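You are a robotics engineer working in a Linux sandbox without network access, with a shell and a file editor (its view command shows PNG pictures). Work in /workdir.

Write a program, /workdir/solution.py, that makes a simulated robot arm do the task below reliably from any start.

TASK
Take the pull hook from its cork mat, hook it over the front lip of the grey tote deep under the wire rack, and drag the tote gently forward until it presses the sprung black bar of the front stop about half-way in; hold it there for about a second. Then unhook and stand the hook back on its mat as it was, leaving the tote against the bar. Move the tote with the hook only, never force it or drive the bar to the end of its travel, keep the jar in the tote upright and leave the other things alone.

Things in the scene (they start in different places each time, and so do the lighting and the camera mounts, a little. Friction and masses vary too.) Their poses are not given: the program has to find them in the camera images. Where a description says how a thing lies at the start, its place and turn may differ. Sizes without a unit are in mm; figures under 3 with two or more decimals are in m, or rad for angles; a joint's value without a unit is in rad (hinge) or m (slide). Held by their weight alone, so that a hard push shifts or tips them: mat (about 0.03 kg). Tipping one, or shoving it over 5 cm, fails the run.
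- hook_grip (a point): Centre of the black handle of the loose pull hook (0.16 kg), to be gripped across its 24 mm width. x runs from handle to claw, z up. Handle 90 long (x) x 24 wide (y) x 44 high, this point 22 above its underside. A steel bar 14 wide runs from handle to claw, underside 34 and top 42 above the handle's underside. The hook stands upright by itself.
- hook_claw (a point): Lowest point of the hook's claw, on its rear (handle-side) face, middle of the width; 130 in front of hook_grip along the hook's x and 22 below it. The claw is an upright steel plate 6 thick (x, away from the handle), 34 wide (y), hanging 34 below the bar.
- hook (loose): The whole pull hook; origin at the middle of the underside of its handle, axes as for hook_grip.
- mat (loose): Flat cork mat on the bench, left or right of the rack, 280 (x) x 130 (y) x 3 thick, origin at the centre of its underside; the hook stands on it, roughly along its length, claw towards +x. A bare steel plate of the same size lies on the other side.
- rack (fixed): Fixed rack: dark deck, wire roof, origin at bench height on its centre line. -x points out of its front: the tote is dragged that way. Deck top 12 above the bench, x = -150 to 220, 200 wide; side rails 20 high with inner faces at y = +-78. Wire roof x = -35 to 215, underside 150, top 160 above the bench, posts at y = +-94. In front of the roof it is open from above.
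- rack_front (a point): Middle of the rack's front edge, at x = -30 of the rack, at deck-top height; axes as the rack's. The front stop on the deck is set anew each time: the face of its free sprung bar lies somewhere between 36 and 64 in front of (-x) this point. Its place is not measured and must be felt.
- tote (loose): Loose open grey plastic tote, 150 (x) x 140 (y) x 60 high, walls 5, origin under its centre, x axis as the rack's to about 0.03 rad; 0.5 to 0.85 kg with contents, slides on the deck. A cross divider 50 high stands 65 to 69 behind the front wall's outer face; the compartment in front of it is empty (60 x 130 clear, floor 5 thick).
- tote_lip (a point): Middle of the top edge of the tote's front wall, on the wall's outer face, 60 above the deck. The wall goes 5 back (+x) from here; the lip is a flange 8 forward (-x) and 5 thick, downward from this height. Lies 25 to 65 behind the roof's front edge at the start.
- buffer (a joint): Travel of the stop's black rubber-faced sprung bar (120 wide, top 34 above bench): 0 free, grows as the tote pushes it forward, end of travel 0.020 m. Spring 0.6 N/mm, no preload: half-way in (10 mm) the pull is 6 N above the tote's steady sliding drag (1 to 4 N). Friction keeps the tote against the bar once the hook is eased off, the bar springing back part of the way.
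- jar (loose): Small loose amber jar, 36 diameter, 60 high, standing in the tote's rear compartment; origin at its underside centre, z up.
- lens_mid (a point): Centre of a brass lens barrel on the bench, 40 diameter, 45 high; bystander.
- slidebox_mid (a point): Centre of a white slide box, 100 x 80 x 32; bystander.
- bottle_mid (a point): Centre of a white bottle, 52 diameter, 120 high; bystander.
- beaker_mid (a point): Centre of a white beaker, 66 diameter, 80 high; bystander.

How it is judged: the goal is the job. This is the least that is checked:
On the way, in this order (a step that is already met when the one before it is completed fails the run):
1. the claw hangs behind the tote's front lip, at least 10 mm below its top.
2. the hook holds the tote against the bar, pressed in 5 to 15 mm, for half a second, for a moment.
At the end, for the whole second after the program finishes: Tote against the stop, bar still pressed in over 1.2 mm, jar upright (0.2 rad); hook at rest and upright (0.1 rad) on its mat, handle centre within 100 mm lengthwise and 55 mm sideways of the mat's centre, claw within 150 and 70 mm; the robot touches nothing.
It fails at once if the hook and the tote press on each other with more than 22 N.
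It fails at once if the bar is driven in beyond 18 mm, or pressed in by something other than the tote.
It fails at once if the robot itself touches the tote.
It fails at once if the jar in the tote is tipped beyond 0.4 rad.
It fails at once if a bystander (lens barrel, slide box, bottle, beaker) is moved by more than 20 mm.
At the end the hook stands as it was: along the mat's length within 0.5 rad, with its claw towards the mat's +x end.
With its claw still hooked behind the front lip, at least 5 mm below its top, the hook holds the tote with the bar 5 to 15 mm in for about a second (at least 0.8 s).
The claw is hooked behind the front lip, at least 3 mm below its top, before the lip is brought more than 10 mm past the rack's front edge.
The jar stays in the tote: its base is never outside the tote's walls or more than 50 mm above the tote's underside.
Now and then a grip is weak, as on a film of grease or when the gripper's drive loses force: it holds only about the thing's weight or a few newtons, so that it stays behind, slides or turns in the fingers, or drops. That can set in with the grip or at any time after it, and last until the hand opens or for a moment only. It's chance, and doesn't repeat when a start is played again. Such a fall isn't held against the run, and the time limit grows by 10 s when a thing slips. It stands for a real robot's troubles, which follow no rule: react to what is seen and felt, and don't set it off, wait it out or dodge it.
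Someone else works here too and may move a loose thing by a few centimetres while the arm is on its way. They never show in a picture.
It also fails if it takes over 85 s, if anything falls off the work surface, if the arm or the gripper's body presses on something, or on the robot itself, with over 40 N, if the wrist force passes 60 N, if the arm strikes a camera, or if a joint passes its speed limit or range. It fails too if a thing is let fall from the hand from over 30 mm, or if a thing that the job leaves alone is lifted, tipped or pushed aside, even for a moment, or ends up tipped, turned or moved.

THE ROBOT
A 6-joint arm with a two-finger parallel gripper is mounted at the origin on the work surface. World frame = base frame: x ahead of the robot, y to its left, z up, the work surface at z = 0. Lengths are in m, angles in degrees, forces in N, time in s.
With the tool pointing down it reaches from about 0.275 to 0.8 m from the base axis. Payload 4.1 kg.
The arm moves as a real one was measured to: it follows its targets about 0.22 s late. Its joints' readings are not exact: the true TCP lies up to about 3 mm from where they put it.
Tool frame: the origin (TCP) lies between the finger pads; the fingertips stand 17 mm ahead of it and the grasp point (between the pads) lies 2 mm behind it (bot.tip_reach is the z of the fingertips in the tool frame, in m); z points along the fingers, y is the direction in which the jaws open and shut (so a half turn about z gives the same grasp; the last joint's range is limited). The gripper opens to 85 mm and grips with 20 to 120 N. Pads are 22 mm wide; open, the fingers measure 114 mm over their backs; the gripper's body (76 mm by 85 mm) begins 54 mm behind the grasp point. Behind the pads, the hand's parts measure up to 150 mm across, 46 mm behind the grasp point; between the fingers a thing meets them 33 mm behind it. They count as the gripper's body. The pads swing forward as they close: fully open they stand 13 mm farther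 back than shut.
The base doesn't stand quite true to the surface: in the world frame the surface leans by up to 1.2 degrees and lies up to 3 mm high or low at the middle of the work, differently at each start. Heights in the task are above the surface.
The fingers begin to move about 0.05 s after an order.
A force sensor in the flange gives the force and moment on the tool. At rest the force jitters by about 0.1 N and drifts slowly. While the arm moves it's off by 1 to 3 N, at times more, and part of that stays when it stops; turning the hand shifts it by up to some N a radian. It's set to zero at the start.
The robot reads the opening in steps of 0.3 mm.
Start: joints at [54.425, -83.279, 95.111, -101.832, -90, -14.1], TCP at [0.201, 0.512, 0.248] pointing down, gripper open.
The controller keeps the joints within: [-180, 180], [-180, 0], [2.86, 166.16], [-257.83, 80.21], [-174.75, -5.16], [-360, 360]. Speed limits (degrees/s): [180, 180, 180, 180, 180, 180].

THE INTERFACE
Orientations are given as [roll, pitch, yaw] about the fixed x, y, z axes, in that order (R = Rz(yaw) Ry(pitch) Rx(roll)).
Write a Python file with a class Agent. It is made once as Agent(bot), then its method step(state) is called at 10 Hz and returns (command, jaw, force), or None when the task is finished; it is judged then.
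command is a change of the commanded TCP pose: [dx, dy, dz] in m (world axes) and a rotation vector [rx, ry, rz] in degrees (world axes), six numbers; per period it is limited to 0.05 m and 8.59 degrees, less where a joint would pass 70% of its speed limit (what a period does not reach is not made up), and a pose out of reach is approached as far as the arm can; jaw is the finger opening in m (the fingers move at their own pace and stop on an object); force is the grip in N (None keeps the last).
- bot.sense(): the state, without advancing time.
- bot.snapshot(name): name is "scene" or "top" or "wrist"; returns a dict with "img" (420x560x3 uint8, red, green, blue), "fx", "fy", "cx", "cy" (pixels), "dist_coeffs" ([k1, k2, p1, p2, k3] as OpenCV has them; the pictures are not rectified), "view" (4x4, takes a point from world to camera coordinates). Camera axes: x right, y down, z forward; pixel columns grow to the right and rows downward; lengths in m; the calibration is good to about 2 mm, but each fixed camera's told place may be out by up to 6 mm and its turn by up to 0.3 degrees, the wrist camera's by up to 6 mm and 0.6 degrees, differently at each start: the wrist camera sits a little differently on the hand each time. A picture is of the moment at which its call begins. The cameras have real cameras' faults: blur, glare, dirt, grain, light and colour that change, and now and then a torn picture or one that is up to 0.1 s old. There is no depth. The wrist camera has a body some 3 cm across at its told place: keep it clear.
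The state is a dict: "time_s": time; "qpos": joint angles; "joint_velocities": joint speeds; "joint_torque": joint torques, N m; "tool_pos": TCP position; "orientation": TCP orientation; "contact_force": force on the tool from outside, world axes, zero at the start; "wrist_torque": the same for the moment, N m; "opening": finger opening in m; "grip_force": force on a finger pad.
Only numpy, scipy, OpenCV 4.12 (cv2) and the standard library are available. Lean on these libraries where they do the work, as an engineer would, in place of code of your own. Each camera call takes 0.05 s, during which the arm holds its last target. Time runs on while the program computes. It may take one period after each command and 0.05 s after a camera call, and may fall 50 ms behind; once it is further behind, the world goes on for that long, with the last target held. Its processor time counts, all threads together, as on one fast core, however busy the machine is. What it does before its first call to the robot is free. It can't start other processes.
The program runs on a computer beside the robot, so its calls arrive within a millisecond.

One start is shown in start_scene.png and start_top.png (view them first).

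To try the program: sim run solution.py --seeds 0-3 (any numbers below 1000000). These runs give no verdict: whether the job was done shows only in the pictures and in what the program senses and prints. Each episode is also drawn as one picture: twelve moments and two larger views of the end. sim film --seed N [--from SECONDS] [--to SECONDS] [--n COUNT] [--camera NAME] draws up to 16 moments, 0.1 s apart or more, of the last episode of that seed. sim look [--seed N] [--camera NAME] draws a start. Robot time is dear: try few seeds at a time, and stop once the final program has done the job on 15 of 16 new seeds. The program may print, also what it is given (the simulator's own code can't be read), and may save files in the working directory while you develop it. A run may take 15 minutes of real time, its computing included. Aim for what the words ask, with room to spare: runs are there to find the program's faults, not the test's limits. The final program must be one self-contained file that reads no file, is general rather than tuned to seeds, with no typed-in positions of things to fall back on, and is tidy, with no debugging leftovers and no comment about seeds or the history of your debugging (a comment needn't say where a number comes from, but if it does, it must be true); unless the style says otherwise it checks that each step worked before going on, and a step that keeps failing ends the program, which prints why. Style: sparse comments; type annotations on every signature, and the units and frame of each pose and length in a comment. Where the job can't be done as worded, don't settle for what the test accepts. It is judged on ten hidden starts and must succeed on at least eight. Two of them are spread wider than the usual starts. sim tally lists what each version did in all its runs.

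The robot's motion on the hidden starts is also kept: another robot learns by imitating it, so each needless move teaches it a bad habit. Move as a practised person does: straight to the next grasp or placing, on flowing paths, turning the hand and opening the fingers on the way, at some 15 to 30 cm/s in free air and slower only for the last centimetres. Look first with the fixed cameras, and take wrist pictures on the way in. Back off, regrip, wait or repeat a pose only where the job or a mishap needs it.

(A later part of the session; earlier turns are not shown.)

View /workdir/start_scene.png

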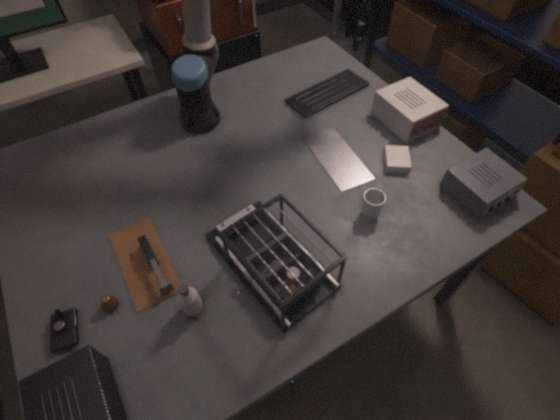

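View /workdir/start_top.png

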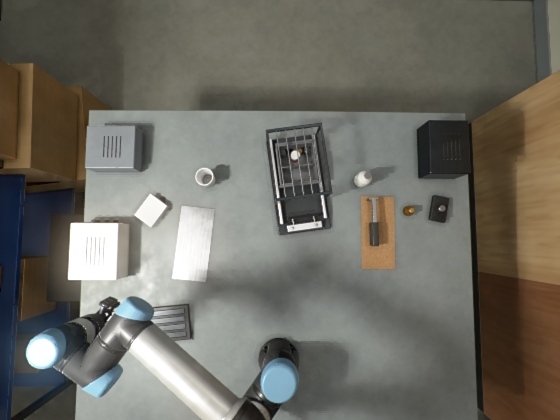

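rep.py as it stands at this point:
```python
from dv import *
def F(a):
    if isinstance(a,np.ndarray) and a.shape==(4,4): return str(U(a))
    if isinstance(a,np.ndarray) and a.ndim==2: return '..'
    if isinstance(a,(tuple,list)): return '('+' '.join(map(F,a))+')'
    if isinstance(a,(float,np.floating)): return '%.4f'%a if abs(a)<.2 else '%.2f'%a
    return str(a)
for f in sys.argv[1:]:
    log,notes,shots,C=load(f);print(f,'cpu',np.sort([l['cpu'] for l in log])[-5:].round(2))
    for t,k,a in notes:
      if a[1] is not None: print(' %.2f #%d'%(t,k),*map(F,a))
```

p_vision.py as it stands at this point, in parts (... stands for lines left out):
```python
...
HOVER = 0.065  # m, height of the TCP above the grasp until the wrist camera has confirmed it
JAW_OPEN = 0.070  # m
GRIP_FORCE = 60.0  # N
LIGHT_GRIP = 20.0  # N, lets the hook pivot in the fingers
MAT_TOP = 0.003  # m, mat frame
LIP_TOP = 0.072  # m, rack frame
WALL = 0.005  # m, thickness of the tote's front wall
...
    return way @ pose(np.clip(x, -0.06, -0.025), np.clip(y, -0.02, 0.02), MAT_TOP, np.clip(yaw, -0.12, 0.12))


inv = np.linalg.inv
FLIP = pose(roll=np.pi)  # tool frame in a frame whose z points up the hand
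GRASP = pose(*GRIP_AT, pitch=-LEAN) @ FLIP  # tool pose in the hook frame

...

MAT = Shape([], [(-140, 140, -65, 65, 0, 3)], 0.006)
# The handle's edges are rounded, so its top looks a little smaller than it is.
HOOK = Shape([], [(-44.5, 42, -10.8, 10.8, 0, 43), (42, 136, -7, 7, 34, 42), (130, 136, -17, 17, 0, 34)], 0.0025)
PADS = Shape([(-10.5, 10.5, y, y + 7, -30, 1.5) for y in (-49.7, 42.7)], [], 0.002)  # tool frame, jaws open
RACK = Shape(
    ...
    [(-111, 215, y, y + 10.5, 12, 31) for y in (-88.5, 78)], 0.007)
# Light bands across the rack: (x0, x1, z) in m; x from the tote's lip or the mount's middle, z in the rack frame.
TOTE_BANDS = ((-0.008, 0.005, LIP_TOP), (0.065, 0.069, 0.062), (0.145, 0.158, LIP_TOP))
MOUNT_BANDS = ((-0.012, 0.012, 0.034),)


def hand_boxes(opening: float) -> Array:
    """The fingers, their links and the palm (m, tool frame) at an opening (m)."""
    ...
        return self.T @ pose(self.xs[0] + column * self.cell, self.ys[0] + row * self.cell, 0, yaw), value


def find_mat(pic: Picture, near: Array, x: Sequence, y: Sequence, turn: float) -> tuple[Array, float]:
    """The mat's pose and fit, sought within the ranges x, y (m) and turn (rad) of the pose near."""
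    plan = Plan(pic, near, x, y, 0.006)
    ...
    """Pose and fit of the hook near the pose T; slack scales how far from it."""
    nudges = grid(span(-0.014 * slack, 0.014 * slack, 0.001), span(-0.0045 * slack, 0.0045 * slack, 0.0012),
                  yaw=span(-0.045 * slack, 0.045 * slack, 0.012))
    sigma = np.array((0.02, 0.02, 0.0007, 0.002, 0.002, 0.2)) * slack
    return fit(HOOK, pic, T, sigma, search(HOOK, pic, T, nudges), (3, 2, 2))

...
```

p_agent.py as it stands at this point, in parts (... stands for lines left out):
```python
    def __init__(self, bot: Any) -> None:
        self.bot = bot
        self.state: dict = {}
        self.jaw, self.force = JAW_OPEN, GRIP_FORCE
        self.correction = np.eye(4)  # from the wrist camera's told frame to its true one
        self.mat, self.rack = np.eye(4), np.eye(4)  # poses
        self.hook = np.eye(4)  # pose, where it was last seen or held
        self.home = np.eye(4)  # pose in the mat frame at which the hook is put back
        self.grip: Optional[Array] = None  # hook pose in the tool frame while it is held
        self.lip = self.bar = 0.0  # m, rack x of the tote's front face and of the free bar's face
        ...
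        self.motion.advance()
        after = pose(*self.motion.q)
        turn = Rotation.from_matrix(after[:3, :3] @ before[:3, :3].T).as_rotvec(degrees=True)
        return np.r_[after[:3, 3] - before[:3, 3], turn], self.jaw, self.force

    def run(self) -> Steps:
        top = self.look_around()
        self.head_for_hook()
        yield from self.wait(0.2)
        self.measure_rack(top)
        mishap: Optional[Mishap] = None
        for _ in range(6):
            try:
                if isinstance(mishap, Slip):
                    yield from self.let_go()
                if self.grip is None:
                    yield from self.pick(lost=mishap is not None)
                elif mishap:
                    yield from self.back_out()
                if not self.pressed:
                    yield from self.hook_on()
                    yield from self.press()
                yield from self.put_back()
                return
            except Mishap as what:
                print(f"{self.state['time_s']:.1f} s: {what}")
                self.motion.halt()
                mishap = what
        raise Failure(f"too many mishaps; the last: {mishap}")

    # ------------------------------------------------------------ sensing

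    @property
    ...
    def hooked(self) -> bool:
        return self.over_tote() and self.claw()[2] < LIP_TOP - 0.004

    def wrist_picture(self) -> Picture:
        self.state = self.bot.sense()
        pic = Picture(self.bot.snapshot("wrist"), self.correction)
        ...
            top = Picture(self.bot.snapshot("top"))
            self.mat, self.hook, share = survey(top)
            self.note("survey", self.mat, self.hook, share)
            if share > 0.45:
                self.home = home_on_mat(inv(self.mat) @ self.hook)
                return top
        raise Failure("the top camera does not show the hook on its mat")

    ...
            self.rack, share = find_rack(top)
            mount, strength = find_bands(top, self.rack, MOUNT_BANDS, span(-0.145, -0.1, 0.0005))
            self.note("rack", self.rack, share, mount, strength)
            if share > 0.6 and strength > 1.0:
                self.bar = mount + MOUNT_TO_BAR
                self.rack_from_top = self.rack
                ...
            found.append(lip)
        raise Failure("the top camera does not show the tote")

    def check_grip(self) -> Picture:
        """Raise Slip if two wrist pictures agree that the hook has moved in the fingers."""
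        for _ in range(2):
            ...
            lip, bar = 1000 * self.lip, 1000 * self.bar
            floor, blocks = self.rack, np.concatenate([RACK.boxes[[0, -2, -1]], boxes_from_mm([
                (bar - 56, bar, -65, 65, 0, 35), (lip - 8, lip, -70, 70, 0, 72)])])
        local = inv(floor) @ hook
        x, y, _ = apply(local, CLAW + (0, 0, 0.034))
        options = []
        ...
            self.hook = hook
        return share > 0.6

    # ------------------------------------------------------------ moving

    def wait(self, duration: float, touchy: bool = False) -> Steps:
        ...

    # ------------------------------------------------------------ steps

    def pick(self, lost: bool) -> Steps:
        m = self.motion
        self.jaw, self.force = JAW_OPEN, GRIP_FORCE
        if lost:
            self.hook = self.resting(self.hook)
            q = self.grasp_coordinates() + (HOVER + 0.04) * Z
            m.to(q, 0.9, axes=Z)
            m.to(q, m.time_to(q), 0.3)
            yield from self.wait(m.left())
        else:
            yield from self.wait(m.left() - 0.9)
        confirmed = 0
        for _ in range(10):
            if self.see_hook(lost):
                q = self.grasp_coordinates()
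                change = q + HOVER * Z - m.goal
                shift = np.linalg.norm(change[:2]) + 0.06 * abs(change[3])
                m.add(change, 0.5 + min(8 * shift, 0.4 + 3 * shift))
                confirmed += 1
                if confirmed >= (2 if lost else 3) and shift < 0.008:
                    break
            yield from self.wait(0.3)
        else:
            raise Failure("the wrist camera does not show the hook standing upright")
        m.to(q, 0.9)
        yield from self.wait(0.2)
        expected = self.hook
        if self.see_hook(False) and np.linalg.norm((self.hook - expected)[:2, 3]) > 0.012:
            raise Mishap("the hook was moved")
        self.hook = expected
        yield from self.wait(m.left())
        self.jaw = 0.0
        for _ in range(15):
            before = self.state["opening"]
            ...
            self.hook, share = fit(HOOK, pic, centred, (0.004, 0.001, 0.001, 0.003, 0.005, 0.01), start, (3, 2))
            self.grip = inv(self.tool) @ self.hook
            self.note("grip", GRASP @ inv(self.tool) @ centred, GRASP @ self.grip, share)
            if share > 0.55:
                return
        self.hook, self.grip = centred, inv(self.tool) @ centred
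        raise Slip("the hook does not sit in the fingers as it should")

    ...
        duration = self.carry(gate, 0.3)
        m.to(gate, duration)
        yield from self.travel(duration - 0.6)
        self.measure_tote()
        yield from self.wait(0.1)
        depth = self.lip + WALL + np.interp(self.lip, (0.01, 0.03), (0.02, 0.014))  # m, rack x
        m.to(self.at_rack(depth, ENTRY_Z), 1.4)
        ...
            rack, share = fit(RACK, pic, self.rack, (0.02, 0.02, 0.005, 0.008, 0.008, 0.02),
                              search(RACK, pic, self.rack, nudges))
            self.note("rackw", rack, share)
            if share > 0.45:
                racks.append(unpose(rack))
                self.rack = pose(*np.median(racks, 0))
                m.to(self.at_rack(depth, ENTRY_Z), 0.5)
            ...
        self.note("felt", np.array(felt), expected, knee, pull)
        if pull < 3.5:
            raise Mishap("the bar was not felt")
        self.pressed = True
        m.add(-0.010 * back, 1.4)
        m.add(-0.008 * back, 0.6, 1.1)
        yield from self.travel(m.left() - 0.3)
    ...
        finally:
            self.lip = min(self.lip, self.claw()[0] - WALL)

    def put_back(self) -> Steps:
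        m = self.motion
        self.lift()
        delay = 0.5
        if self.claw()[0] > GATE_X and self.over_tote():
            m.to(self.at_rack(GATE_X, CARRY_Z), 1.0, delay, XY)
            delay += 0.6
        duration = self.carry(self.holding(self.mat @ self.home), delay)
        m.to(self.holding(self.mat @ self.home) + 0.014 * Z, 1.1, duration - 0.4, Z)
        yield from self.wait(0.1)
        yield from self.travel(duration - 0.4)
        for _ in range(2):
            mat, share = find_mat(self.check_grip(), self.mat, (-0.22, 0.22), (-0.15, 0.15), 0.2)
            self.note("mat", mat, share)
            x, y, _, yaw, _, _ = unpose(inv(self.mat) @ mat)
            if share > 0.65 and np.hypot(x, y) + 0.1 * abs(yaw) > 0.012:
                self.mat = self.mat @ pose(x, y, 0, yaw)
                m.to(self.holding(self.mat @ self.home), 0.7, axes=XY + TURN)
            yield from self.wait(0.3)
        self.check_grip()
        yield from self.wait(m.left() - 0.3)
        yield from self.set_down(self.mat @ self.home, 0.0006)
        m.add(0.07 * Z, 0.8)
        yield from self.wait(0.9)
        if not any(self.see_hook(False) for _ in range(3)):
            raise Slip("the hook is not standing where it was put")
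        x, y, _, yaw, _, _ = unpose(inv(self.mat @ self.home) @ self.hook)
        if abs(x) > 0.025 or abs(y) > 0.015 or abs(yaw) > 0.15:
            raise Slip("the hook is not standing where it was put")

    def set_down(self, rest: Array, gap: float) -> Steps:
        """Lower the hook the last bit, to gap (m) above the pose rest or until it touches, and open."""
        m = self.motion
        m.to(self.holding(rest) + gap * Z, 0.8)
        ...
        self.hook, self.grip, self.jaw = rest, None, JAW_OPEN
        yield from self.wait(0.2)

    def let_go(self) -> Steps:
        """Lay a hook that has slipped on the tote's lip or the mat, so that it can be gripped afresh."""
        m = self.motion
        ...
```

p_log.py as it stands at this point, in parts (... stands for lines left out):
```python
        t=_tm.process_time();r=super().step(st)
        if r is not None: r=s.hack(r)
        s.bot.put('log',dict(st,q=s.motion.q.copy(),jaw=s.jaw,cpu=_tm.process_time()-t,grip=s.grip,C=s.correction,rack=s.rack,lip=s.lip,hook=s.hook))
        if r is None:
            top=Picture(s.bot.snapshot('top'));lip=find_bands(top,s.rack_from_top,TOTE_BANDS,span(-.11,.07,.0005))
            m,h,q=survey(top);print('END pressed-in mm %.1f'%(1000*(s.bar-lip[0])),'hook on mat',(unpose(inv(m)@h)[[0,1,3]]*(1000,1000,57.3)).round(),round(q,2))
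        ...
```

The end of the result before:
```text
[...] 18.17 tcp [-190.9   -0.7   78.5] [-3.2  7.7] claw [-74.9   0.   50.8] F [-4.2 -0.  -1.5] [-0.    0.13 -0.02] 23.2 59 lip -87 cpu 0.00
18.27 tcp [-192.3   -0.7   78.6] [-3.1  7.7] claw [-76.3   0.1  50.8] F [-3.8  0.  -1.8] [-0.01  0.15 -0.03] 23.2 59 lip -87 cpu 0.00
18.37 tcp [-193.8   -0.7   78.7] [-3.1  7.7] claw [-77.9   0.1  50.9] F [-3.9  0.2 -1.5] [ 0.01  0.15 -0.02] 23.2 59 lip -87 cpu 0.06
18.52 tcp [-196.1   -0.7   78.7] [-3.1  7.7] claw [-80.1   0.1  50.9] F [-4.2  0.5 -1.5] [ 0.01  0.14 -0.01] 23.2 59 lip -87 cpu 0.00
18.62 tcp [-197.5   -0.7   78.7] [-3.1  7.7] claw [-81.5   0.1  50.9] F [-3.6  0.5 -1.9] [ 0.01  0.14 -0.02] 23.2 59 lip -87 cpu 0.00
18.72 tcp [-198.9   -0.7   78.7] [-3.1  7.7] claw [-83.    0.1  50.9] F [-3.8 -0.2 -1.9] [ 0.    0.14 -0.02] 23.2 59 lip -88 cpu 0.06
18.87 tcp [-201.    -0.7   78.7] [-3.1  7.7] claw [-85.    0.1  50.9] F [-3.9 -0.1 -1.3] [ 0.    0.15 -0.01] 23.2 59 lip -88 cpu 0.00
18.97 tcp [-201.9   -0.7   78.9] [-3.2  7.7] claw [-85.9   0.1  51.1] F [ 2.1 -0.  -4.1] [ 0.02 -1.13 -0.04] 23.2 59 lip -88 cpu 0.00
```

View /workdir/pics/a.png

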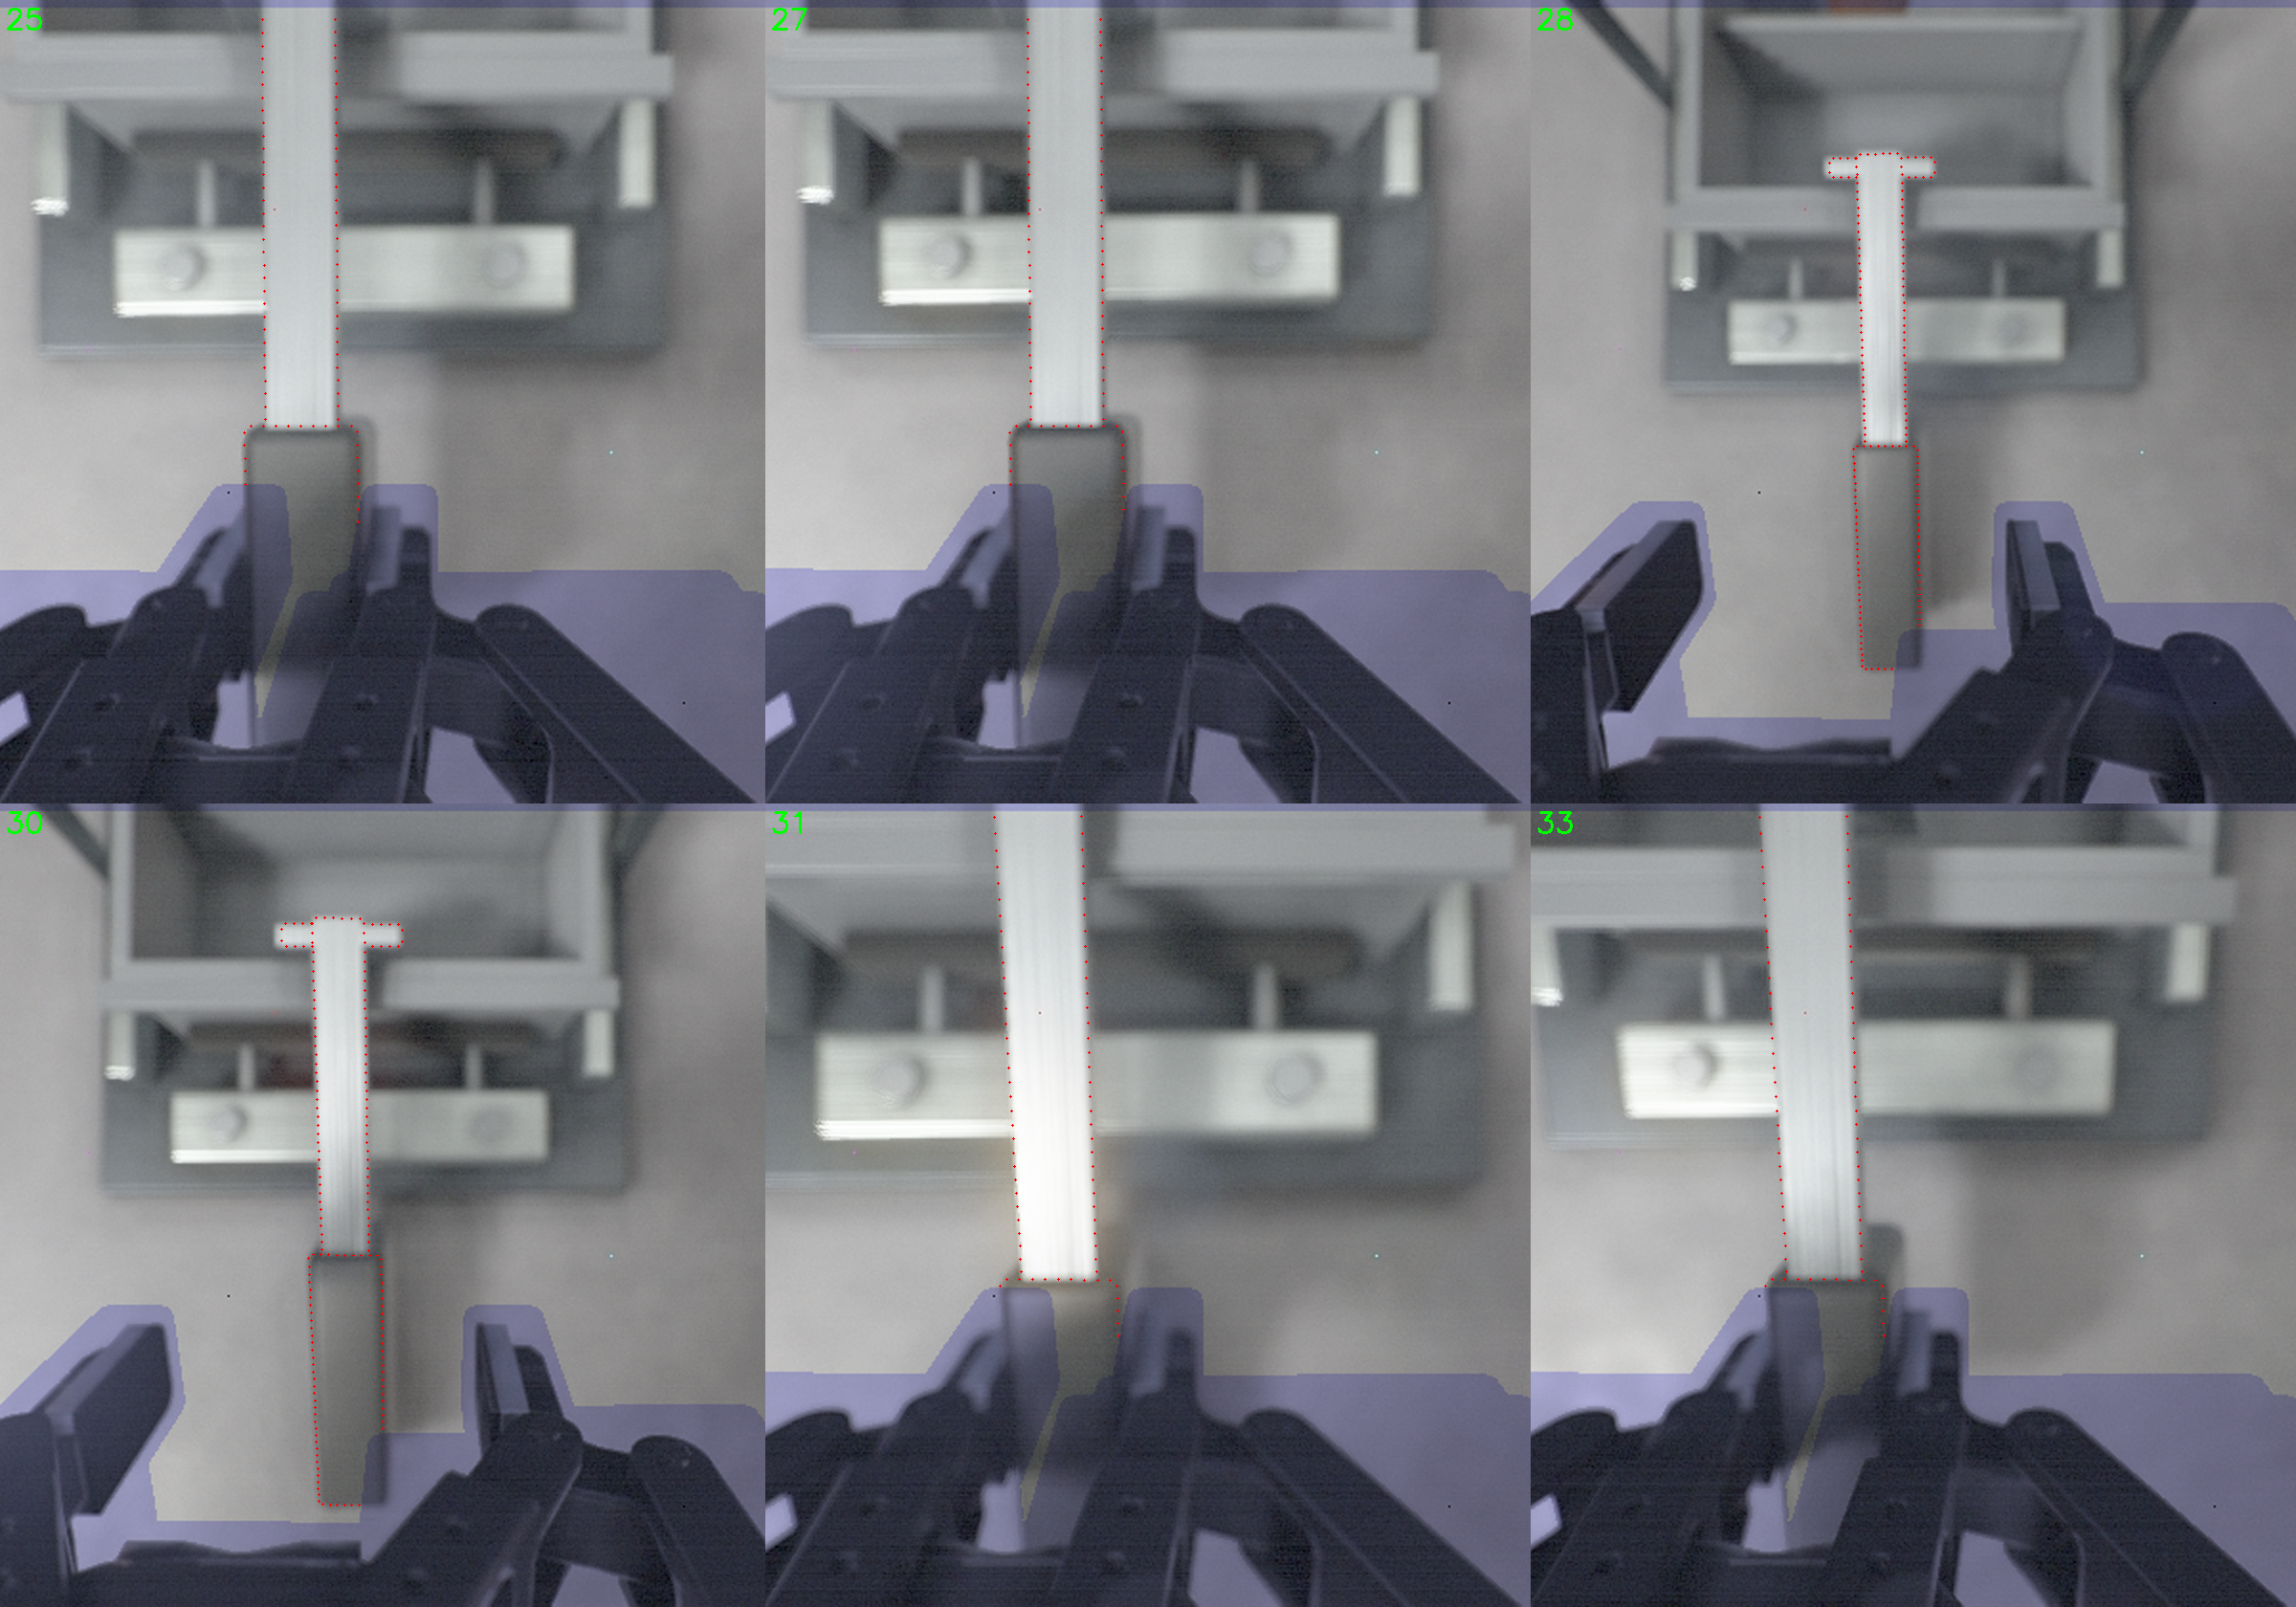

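```bash
cd /workdir; export OPENBLAS_NUM_THREADS=1; python3 - <<'E'
def rep(a,b):
    global s
    assert s.count(a)==1,a
    s=s.replace(a,b)
def cut(a,b,new):
    global s
    i=s.index(a);j=s.index(b,i);s=s[:i]+new+s[j:]
s=open('p_vision.py').read()
rep("(130, 136, -17, 17, 0, 34)]","(130, 136, -17, 17, 0, 40)]")
rep("LIGHT_GRIP = 20.0  # N, lets the hook pivot in the fingers\n","")
rep("sigma = np.array((0.02, 0.02, 0.0007, 0.002, 0.002, 0.2)) * slack","sigma = (0.03, 0.03, 0.0007 * slack ** 2, 0.002 * slack, 0.002 * slack ** 2, 0.3)")
rep('''def find_mat(pic: Picture, near: Array, x: Sequence, y: Sequence, turn: float) -> tuple[Array, float]:''',
'''def find_mat(pic: Picture, near: Array, x: Sequence = (-0.22, 0.22), y: Sequence = (-0.15, 0.15),
             turn: float = 0.2) -> tuple[Array, float]:''')
rep('''inv = np.linalg.inv
''','''def settle(hook: Array, blocks: Array) -> Array:
    """The upright hook lowered and pitched until it rests on blocks (m) or the plane z = 0, all in one frame."""
    joint = CLAW + (0, 0, 0.034)  # m, hook frame: where the claw meets the bar
    x, y, _ = apply(hook, joint)
    level = pose(x, y, 0, unpose(hook)[3])
    pitches = span(-0.4, 0.3, 0.005)
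    turns = Rotation.from_euler("y", pitches).as_matrix()
    p = apply(level, np.einsum("kij,nj->kni", turns, np.vstack([UNDERSIDE, BALANCE]) - joint))
    under = p[:, :-1, None, :2]
    ground = (((under >= blocks[:, 0, :2]) & (under <= blocks[:, 1, :2])).all(3) * blocks[:, 1, 2]).max(2)
    heights = (ground - p[:, :-1, 2]).max(1)
    lowest = (heights + p[:, -1, 2]).argmin()
    return level @ pose(z=heights[lowest], pitch=pitches[lowest]) @ pose(*-joint)


inv = np.linalg.inv
''')
open('p_vision.py','w').write(s)

s=open('p_agent.py').read()
rep("self.jaw, self.force = JAW_OPEN, GRIP_FORCE\n        self.correction","self.jaw = JAW_OPEN  # m\n        self.correction")
rep("self.jaw, self.force\n","self.jaw, GRIP_FORCE\n")
rep("        self.mat, self.rack = np.eye(4), np.eye(4)  # poses\n","        self.mat, self.rack = np.eye(4), np.eye(4)  # poses\n        self.rack_from_top = np.eye(4)  # pose, as the top camera has it\n")
cut("    def run(self)","    # ------------------------------------------------------------ sensing",'''    def run(self) -> Steps:
        top = self.look_around()
        self.head_for_hook()
        yield from self.wait(0.2)
        self.measure_rack(top)
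        mishap: Optional[Mishap] = None
        for _ in range(6):
            try:
                if mishap:
                    yield from self.recover(mishap)
                    if self.pressed and self.grip is None and self.hook_is_home():
                        return
                if self.grip is None:
                    yield from self.pick(lost=mishap is not None)
                if not self.pressed:
                    yield from self.hook_on()
                    yield from self.press()
                yield from self.put_back()
                return
            except Mishap as what:
                print(f"{self.state['time_s']:.1f} s: {what}")
                self.motion.halt()
                mishap = what
        raise Failure(f"too many mishaps; the last: {mishap}")

''')
rep('''    def wrist_picture(self)''','''    def hook_is_home(self) -> bool:
        x, y, _, yaw, _, _ = unpose(inv(self.mat @ self.home) @ self.hook)
        return abs(x) < 0.025 and abs(y) < 0.015 and abs(yaw) < 0.15

    def wrist_picture(self)''')
cut("            if share > 0.6 and strength > 1.0:","    def check_grip",'''            self.lip, _ = find_bands(top, self.rack, TOTE_BANDS, LIP_RANGE)
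            if share > 0.6 and strength > 1.0:
                self.bar = mount + MOUNT_TO_BAR
                self.rack_from_top = self.rack
                return
            top = Picture(self.bot.snapshot("top"))
        raise Failure("the top camera does not show the rack")

    def see_tote(self) -> bool:
        """Update the lip's place from the top camera; a change takes two pictures that agree."""
        found = [self.lip]
        for _ in range(4):
            top = Picture(self.bot.snapshot("top"))
            lip, strength = find_bands(top, self.rack_from_top, TOTE_BANDS, LIP_RANGE)
            self.note("lip", lip, strength)
            if strength > 1.2 and min(abs(lip - other) for other in found) < 0.006:
                self.lip = lip
                return True
            found.append(lip)
        return False

    def follow_mat(self, pic: Picture, error: float) -> bool:
        """Take up a move of the mat that is larger than the camera's error (m)."""
        mat, share = find_mat(pic, self.mat)
        self.note("mat", mat, share)
        if share < 0.7:  # its ends are out of sight, so only the sides count
            mat = mat @ pose((inv(mat) @ self.mat)[0, 3])
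        x, y, _, yaw, _, _ = unpose(inv(self.mat) @ mat)
        moved = share > 0.4 and np.hypot(x, y) + 0.1 * abs(yaw) > error
        if moved:
            self.mat = self.mat @ pose(x, y, 0, yaw)
        return moved

''')
cut("        local = inv(floor) @ hook","    # ------------------------------------------------------------ moving",'''        return floor @ settle(inv(floor) @ hook, blocks)

    def see_hook(self, lost: bool = False) -> bool:
        """Update the hook's pose, and the mat's, from a wrist picture; a lost hook is sought more widely."""
        pic = self.wrist_picture()
        if np.linalg.norm((self.hook - self.mat)[:2, 3]) < 0.2:
            mat, share = find_mat(pic, self.mat)
            self.note("mat", mat, share)
            if share > 0.7:
                self.mat = mat
        near = self.resting(self.hook)
        reach, turn = (0.1, 0.9) if lost else (0.06, 0.42)  # m, rad
        found = [find_hook(pic, near, (-0.06 - reach, 0.15 + reach), (-0.04 - reach, 0.04 + reach),
                           span(-turn, turn, 0.06))]
        if lost or found[0][1] < 0.75:
            found.append(fit_hook(pic, near, 2.5 if lost else 1.0))
        if lost:
            found = [fit_hook(pic, self.resting(T), 2.0) for T, _ in found]
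        hook, share = max(found, key=lambda f: f[1] * evidence(HOOK, pic, f[0]))
        self.note("look", hook, share, evidence(HOOK, pic, hook))
        if share > 0.6:
            self.hook = hook
        return share > 0.6

''')
cut("    def pick(self","        self.jaw = 0.0",'''    def pick(self, lost: bool) -> Steps:
        m = self.motion
        yield from self.wait(m.left() - 0.9)
        sightings = 2 if lost else 0
        for _ in range(10):
            if self.see_hook():
                sightings += 1
                q = self.grasp_coordinates()
                change = q + HOVER * Z - m.goal
                on_course = np.linalg.norm(change[:2]) < 0.007 and abs(change[3]) < 0.06
                m.add(change, 0.5 if on_course else m.time_to(q + HOVER * Z))
                if sightings >= 3 and on_course and m.left() < 0.65:
                    break
            yield from self.wait(0.3)
        else:
            raise Mishap("the wrist camera does not show the hook")
        m.to(q, 0.9)
        yield from self.wait(0.2)
        expected = self.hook
        if self.see_hook() and np.linalg.norm((self.hook - expected)[:2, 3]) > 0.012:
            raise Mishap("the hook was moved")
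        self.hook = expected
        yield from self.wait(m.left())
        if np.linalg.norm((coordinates(self.tool) - q)[[0, 1, 3]] * (1, 1, 0.1)) > 0.008:
            yield from self.wait(0.4)
            self.motion = Motion(coordinates(self.tool))
            raise Mishap("the arm did not reach the hook")
''')
rep("            if share > 0.55:\n                return\n        self.hook, self.grip = centred","            if share > 0.45:\n                return\n        self.hook, self.grip = centred")
rep("        self.measure_tote()\n","        if not self.see_tote():\n            raise Mishap(\"the top camera does not show the tote\")\n")
rep("        self.pressed = True\n        m.add(-0.010","        m.add(-0.010")
cut("    def put_back(self)","    def set_down",'''    def put_back(self) -> Steps:
        m = self.motion
        self.lift()
        yield from self.wait(0.2)
        self.follow_mat(Picture(self.bot.snapshot("top")), 0.02)
        delay = 0.3
        if self.over_tote() and self.claw()[0] > GATE_X + 0.03:
            m.to(self.at_rack(GATE_X, CARRY_Z), 1.0, delay, XY)
            delay += 0.6
        q = self.holding(self.mat @ self.home)
        duration = self.carry(q, delay)
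        m.to(q + 0.014 * Z, 1.1, duration - 0.4, Z)
        yield from self.travel(0.9)
        self.pressed = True
        yield from self.travel(duration - 1.5)
        if self.see_tote() and self.lip > self.bar + 0.004:
            self.pressed = False
            raise Mishap("the tote did not stay against the bar")
        for _ in range(2):
            yield from self.wait(0.3)
            if self.follow_mat(self.check_grip(), 0.01):
                m.to(self.holding(self.mat @ self.home), 0.8, axes=XY + TURN)
        yield from self.wait(0.4)
        self.check_grip()
        yield from self.wait(m.left() - 0.3)
        yield from self.set_down(self.mat @ self.home, 0.0006)
        m.add(0.07 * Z, 0.8)
        yield from self.wait(0.9)
        if not (any(self.see_hook() for _ in range(3)) and self.hook_is_home()):
            raise Mishap("the hook is not standing where it was put")

''')
s=s[:s.index("    def let_go")]+'''    def recover(self, mishap: Mishap) -> Steps:
        """End with the hook either held well and clear of the rack, or standing free below the hand."""
        m = self.motion
        if self.grip is not None and not isinstance(mishap, Slip):
            m.to(coordinates(self.tool), 0.2)
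            self.lift()
            x, y, _ = self.claw()
            if x > GATE_X and abs(y) < 0.08:
                m.to(self.at_rack(GATE_X, CARRY_Z), 1.2, 0.6, XY)
            yield from self.travel(m.left())
            return
        if self.grip is not None:
            yield from self.lay_down()
        elif self.jaw < JAW_OPEN:
            self.jaw = JAW_OPEN
            yield from self.wait(0.2)
        self.hook = self.resting(self.hook)
        for height in (0.11, 0.15, 0.2):  # m, of the TCP above the grasp
            q = self.grasp_coordinates() + height * Z
            m.to(q, 0.9, axes=Z)
            m.to(q, m.time_to(q), 0.3)
            yield from self.wait(m.left())
            if self.see_hook(lost=True):
                return
        raise Failure("the hook is lost, or has fallen on its side")

    def lay_down(self) -> Steps:
        """Rest a hook that has slipped on the tote's lip or on the mat, and let go of it."""
        m = self.motion
        yield from self.wait(0.3)
        x, y, _ = apply(inv(self.mat) @ self.hook, BALANCE)
        in_place = self.over_tote() or (not self.pressed and abs(x) < 0.1 and abs(y) < 0.045)
        if not in_place:
            self.lift()
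            yield from self.wait(self.carry(self.holding(self.mat @ self.home), 0.3) - 0.4)
        slipped = find_slip(self.wrist_picture(), self.tool @ self.grip)
        if slipped is not None:
            self.hook, self.grip = slipped, inv(self.tool) @ slipped
        rest = self.resting(self.hook) if in_place else self.mat @ self.home
        q = self.holding(rest)
        q[2] = min(q[2] + 0.016, m.goal[2])
        m.to(q, 0.5 + 8 * abs(q[2] - m.goal[2]))
        yield from self.wait(m.left() - 0.3)
        yield from self.set_down(rest, 0.003)
'''
open('p_agent.py','w').write(s)
s=open('p_vision.py').read()
rep("MOUNT_BANDS = ((-0.012, 0.012, 0.034),)\n","MOUNT_BANDS = ((-0.012, 0.012, 0.034),)\nLIP_RANGE = span(-0.115, 0.075, 0.001)  # m, rack x: all the way the tote can slide\n")
open('p_vision.py','w').write(s)
s=open('p_log.py').read()
cut("        if r is None:","        return r","        if r is None: print('END pressed-in mm %.1f'%(1000*(s.bar-s.lip)),'hook on mat',(unpose(inv(s.mat)@s.hook)[[0,1,3]]*(1000,1000,57.3)).round())\n")
open('p_log.py','w').write(s)
E
mkdir -p data/o; mv data/r_* data/o; cat p_vision.py p_agent.py p_log.py > dev.py; sim run dev.py --seeds 5-8; python3 rep.py data/r_*
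```

```text
seed 5: ran (23.09 s, 0.14 s of it while the program computed)
  peaks (forces smoothed over 0.04 s; joint_speed as a share of its limit): {'wrist_N': 16.33, 'joint_speed': 0.36}
  printed:
    /workdir/data/r_18838_125754.pkl
    END pressed-in mm 11.5 hook on mat [-26. -19.   7.]
seed 6: ran (25.22 s, 0.12 s of it while the program computed)
  peaks (forces smoothed over 0.04 s; joint_speed as a share of its limit): {'wrist_N': 8.78, 'joint_speed': 0.57}
  printed:
    /workdir/data/r_18838_127448.pkl
    END pressed-in mm 6.0 hook on mat [  60.    6. -173.]
seed 7: stopped at 10.99 s: the force at the wrist passed 60 N (10.99 s, 0.17 s of it while the program computed)
  peaks (forces smoothed over 0.04 s; joint_speed as a share of its limit): {'wrist_N': 62.17, 'joint_speed': 0.29}
  printed:
    /workdir/data/r_18838_123818.pkl
    10.0 s: the hook slipped in the fingers
seed 8: ran (20.03 s, 0.13 s of it while the program computed)
  peaks (forces smoothed over 0.04 s; joint_speed as a share of its limit): {'wrist_N': 9.44, 'joint_speed': 0.24}
  printed:
    /workdir/data/r_18838_127322.pkl
    END pressed-in mm 5.5 hook on mat [-59.  22.   2.]
seed 5 drawn, picture: /workdir/pics/film_28_5.png
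seed 6 drawn, picture: /workdir/pics/film_28_6.png
seed 7 drawn, picture: /workdir/pics/film_28_7.png
seed 8 drawn, picture: /workdir/pics/film_28_8.png
4 run
data/r_18838_123818.pkl cpu [0.09 0.11 0.12 0.18 0.55]
 0.00 #0 cal [ 0.3 -1.8 -0.8  0.  -0.  -0. ] 0.73
 0.00 #1 survey [ 468.6 -298.     0.     8.4    0.     0. ] [ 451.7 -276.2    3.   -16.4   -0.    -0. ] 0.73
 0.47 #1 rack [642.9  27.6  -1.   -4.7   0.    0. ] 0.88 -0.1285 4.00
 3.58 #2 mat [ 464.6 -298.    -3.     8.5   -0.     0.1] 0.99
 3.58 #2 look [ 448.4 -278.9   -0.   -14.4   -0.     0.1] 0.90 0.48
 3.92 #3 mat [ 464.9 -298.1   -3.1    8.6   -0.1    0.1] 0.99
 3.92 #3 look [ 448.9 -279.4   -0.2  -13.9   -0.1    0.2] 0.91 0.55
 4.28 #4 mat [ 465.  -298.1   -3.1    8.6   -0.3    0.2] 0.98
 4.28 #4 look [ 449.  -279.3   -0.1  -14.    -0.1    0.3] 0.83 0.60
 4.53 #5 mat [ 465.1 -298.3   -3.3    8.6   -0.4    0.3] 0.98
 4.53 #5 look [ 449.4 -279.4   -0.4  -13.9   -0.2    0.5] 0.80 0.62
 5.78 #6 grip [-0.1 -0.  -0.4 -0.   0.  -0. ] [ 2.   0.7 -0.7  0.1  0.1 -0. ] 0.76
 7.58 #10 lip 0.0240 6.27
 8.12 #11 rackw [651.1  29.1   1.   -4.6  -0.1   0.1] 0.59
 8.47 #12 rackw [642.6  29.9   2.4  -4.6  -0.    0.6] 0.63
 8.72 #13 rackw [642.1  29.8   2.9  -4.5  -0.2   0.7] 0.63
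 8.97 #14 rackw [641.5  29.8   2.9  -4.4  -0.2   1.2] 0.72
 9.93 #15 held [25.4 -0.1 -4.8 -0.  -1.2  0. ]
 9.97 #16 held [26.6 -0.1 -4.  -0.  -0.6  0. ]
data/r_18838_125754.pkl cpu [0.08 0.08 0.11 0.13 0.48]
 0.00 #0 cal [ 4.9  0.9  2.2  0.  -0.  -0. ] 0.64
 0.00 #1 survey [ 363.  -255.4    0.    -7.7    0.     0. ] [ 353.6 -273.3    3.    14.8    0.    -0. ] 0.80
 0.44 #1 rack [607.5  88.   -1.5  -4.2   0.    0.1] 0.93 -0.1335 3.96
 3.44 #2 mat [ 363.4 -256.6   -5.1   -7.8    0.2    0.2] 0.99
 3.44 #2 look [ 354.2 -277.3   -2.1   16.2    0.1    0.2] 0.85 0.39
 3.79 #3 mat [ 364.  -256.6   -5.5   -7.8    0.2    0.3] 1.00
 3.79 #3 look [ 355.  -278.9   -2.6   17.     0.1    0.3] 0.84 0.45
 4.14 #4 mat [ 364.4 -256.8   -5.5   -7.9    0.2    0.4] 0.99
 4.14 #4 look [ 355.3 -279.3   -2.7   17.3    0.     0.4] 0.86 0.47
 4.39 #5 mat [ 364.4 -257.1   -5.2   -7.9    0.1    0.5] 0.97
 4.39 #5 look [ 355.2 -279.4   -2.7   17.4   -0.1    0.5] 0.84 0.49
 5.64 #6 grip [-0.   0.  -0.4  0.   0.   0. ] [ 0.2  0.9 -0.7 -0.1  0.1 -0. ] 0.82
 7.64 #10 lip -0.0040 5.77
 8.19 #11 rackw [611.3  88.4   0.7  -3.9  -0.    0.3] 0.66
 8.54 #12 rackw [609.8  88.3   0.8  -4.2   0.    0.7] 0.72
 8.79 #13 rackw [609.   88.5   0.8  -4.3   0.1   0.8] 0.63
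 9.04 #14 rackw [609.1  88.9   0.6  -4.1  -0.3   1. ] 0.68
 14.64 #28 felt .. 0.0845 0.0879 7.03
 16.39 #31 mat [ 362.3 -255.9   -7.4   -7.8    0.1    0.5] 1.00
 18.34 #34 lip -0.1010 7.70
 18.69 #35 mat [ 364.1 -257.    -5.4   -7.8    0.2    0.5] 1.00
 19.04 #36 mat [ 364.6 -256.7   -5.9   -7.9    0.1    0.6] 1.00
 21.74 #38 mat [ 364.6 -257.1   -5.3   -7.8    0.2    0.6] 1.00
 21.74 #38 look [ 336.6 -272.5   -2.7   -1.1    0.1    0.7] 0.81 0.48
data/r_18838_127322.pkl cpu [0.11 0.12 0.16 0.18 0.44]
 0.00 #0 cal [-0.6 -2.4 -0.8  0.1 -0.  -0. ] 0.72
 0.00 #1 survey [481.5 316.5   0.    2.4   0.    0. ] [407.3 334.8   3.    4.6  -0.    0. ] 0.85
 0.43 #1 rack [629.3  59.8  -0.3   4.9   0.1  -0. ] 0.88 -0.1145 4.00
 1.83 #2 mat [480.8 319.2  -0.    2.3   0.1  -0. ] 0.84
 1.83 #2 look [405.8 337.3   3.2   4.7   0.1  -0. ] 0.97 0.61
 2.18 #3 mat [481.  320.2   0.4   2.2   0.3  -0.1] 0.86
 2.18 #3 look [405.9 337.7   4.    4.8   0.3  -0.1] 0.91 0.59
 2.53 #4 mat [484.9 322.5   7.7   2.3   0.1  -0.1] 0.82
 2.53 #4 look [409.1 337.5  10.7   4.8   0.1  -0. ] 0.69 0.46
 2.78 #5 mat [484.8 323.    8.5   2.3   0.   -0.1] 0.82
 2.78 #5 look [403.  336.9  11.4   4.8   0.   -0.1] 0.75 0.43
 4.03 #6 grip [-0.2 -0.  -0.4 -0.   0.   0. ] [-1.3 -0.7 -1.8 -0.1  0.2  0. ] 0.80
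 5.68 #9 lip -0.0030 7.38
 6.23 #10 rackw [629.7  63.3  -0.3   4.4   0.1   0.3] 0.74
 6.58 #11 rackw [629.7  63.5  -0.4   4.4   0.    0.8] 0.69
 6.83 #12 rackw [629.4  63.7  -0.5   4.4   0.3   0.8] 0.61
 7.08 #13 rackw [630.4  64.6  -0.6   4.9   0.2   0.6] 0.73
 11.88 #25 felt .. 0.0655 0.0623 8.49
 13.63 #28 mat [482.  314.8   9.3   2.5   0.   -0. ] 1.00
 15.28 #31 lip -0.0760 7.92
 15.63 #32 mat [481.4 320.8   0.3   2.2   0.2  -0.2] 0.99
 15.98 #33 mat [481.4 320.8   0.4   2.2   0.2  -0.1] 1.00
 18.68 #35 mat [481.4 320.8   0.7   2.2   0.2  -0.1] 0.95
 18.68 #35 look [422.  341.    3.7   4.6   0.2  -0.1] 0.80 0.55
data/r_18838_127448.pkl cpu [0.1  0.11 0.13 0.19 0.5 ]
 0.00 #0 cal [ 0.6  1.6 -3.8 -0.  -0.   0. ] 0.79
 0.00 #1 survey [ 324.2 -311.9    0.    -1.     0.     0. ] [ 401.  -307.5    3.  -169.7   -0.     0. ] 0.84
 0.42 #1 rack [654.6 -48.7  -0.1  -2.1   0.    0.1] 0.86 -0.1110 4.00
 3.52 #2 mat [ 324.6 -311.6    5.9   -1.     0.2   -0. ] 0.94
 3.52 #2 look [ 402.9 -304.5    8.5 -168.8   -0.2   -0. ] 0.87 0.54
 3.87 #3 mat [ 324.8 -311.6    6.2   -1.1    0.4    0.1] 0.97
 3.87 #3 look [ 402.6 -302.6    8.8 -167.8   -0.4   -0.1] 0.77 0.60
 4.22 #4 mat [ 325.1 -311.5    5.5   -1.1    0.5    0. ] 0.86
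 4.22 #4 look [ 402.5 -303.3    8.1 -168.2   -0.5   -0.2] 0.79 0.65
 4.47 #5 mat [ 328.4 -311.5    5.4   -1.     0.6    0. ] 0.64
 4.47 #5 look [ 402.4 -302.8    8.  -167.9   -0.5   -0.2] 0.78 0.64
 5.72 #6 grip [ 0.1  0.  -0.4  0.  -0.  -0. ] [ 0.5  0.4 -0.3 -0.1 -0.  -0. ] 0.85
 9.02 #12 lip 0.0170 7.77
 9.57 #13 rackw [654.7 -46.2   2.5  -1.7   0.    0.2] 0.70
 9.92 #14 rackw [655.6 -46.4   2.1  -1.7   0.3   0. ] 0.61
 10.17 #15 rackw [654.6 -46.4   1.9  -1.6   0.6   0. ] 0.63
 10.42 #16 rackw [655.5 -47.1   1.9  -2.1   0.6   0.2] 0.67
 15.57 #29 felt .. 0.0620 0.0594 6.82
 17.32 #32 mat [ 324.9 -311.2    8.8   -1.1    0.6   -0. ] 1.00
 20.47 #37 lip -0.0730 7.85
 20.82 #38 mat [ 324.5 -311.9    5.5   -1.1    0.7    0. ] 0.95
 21.17 #39 mat [ 238.9 -310.1    6.2   -1.1    0.6    0. ] 0.52
 23.87 #41 mat [ 294.6 -310.9    5.8   -1.1    0.5    0. ] 0.55
 23.87 #41 look [ 385.6 -307.     8.1 -174.1   -0.5   -0.1] 0.76 0.67
```

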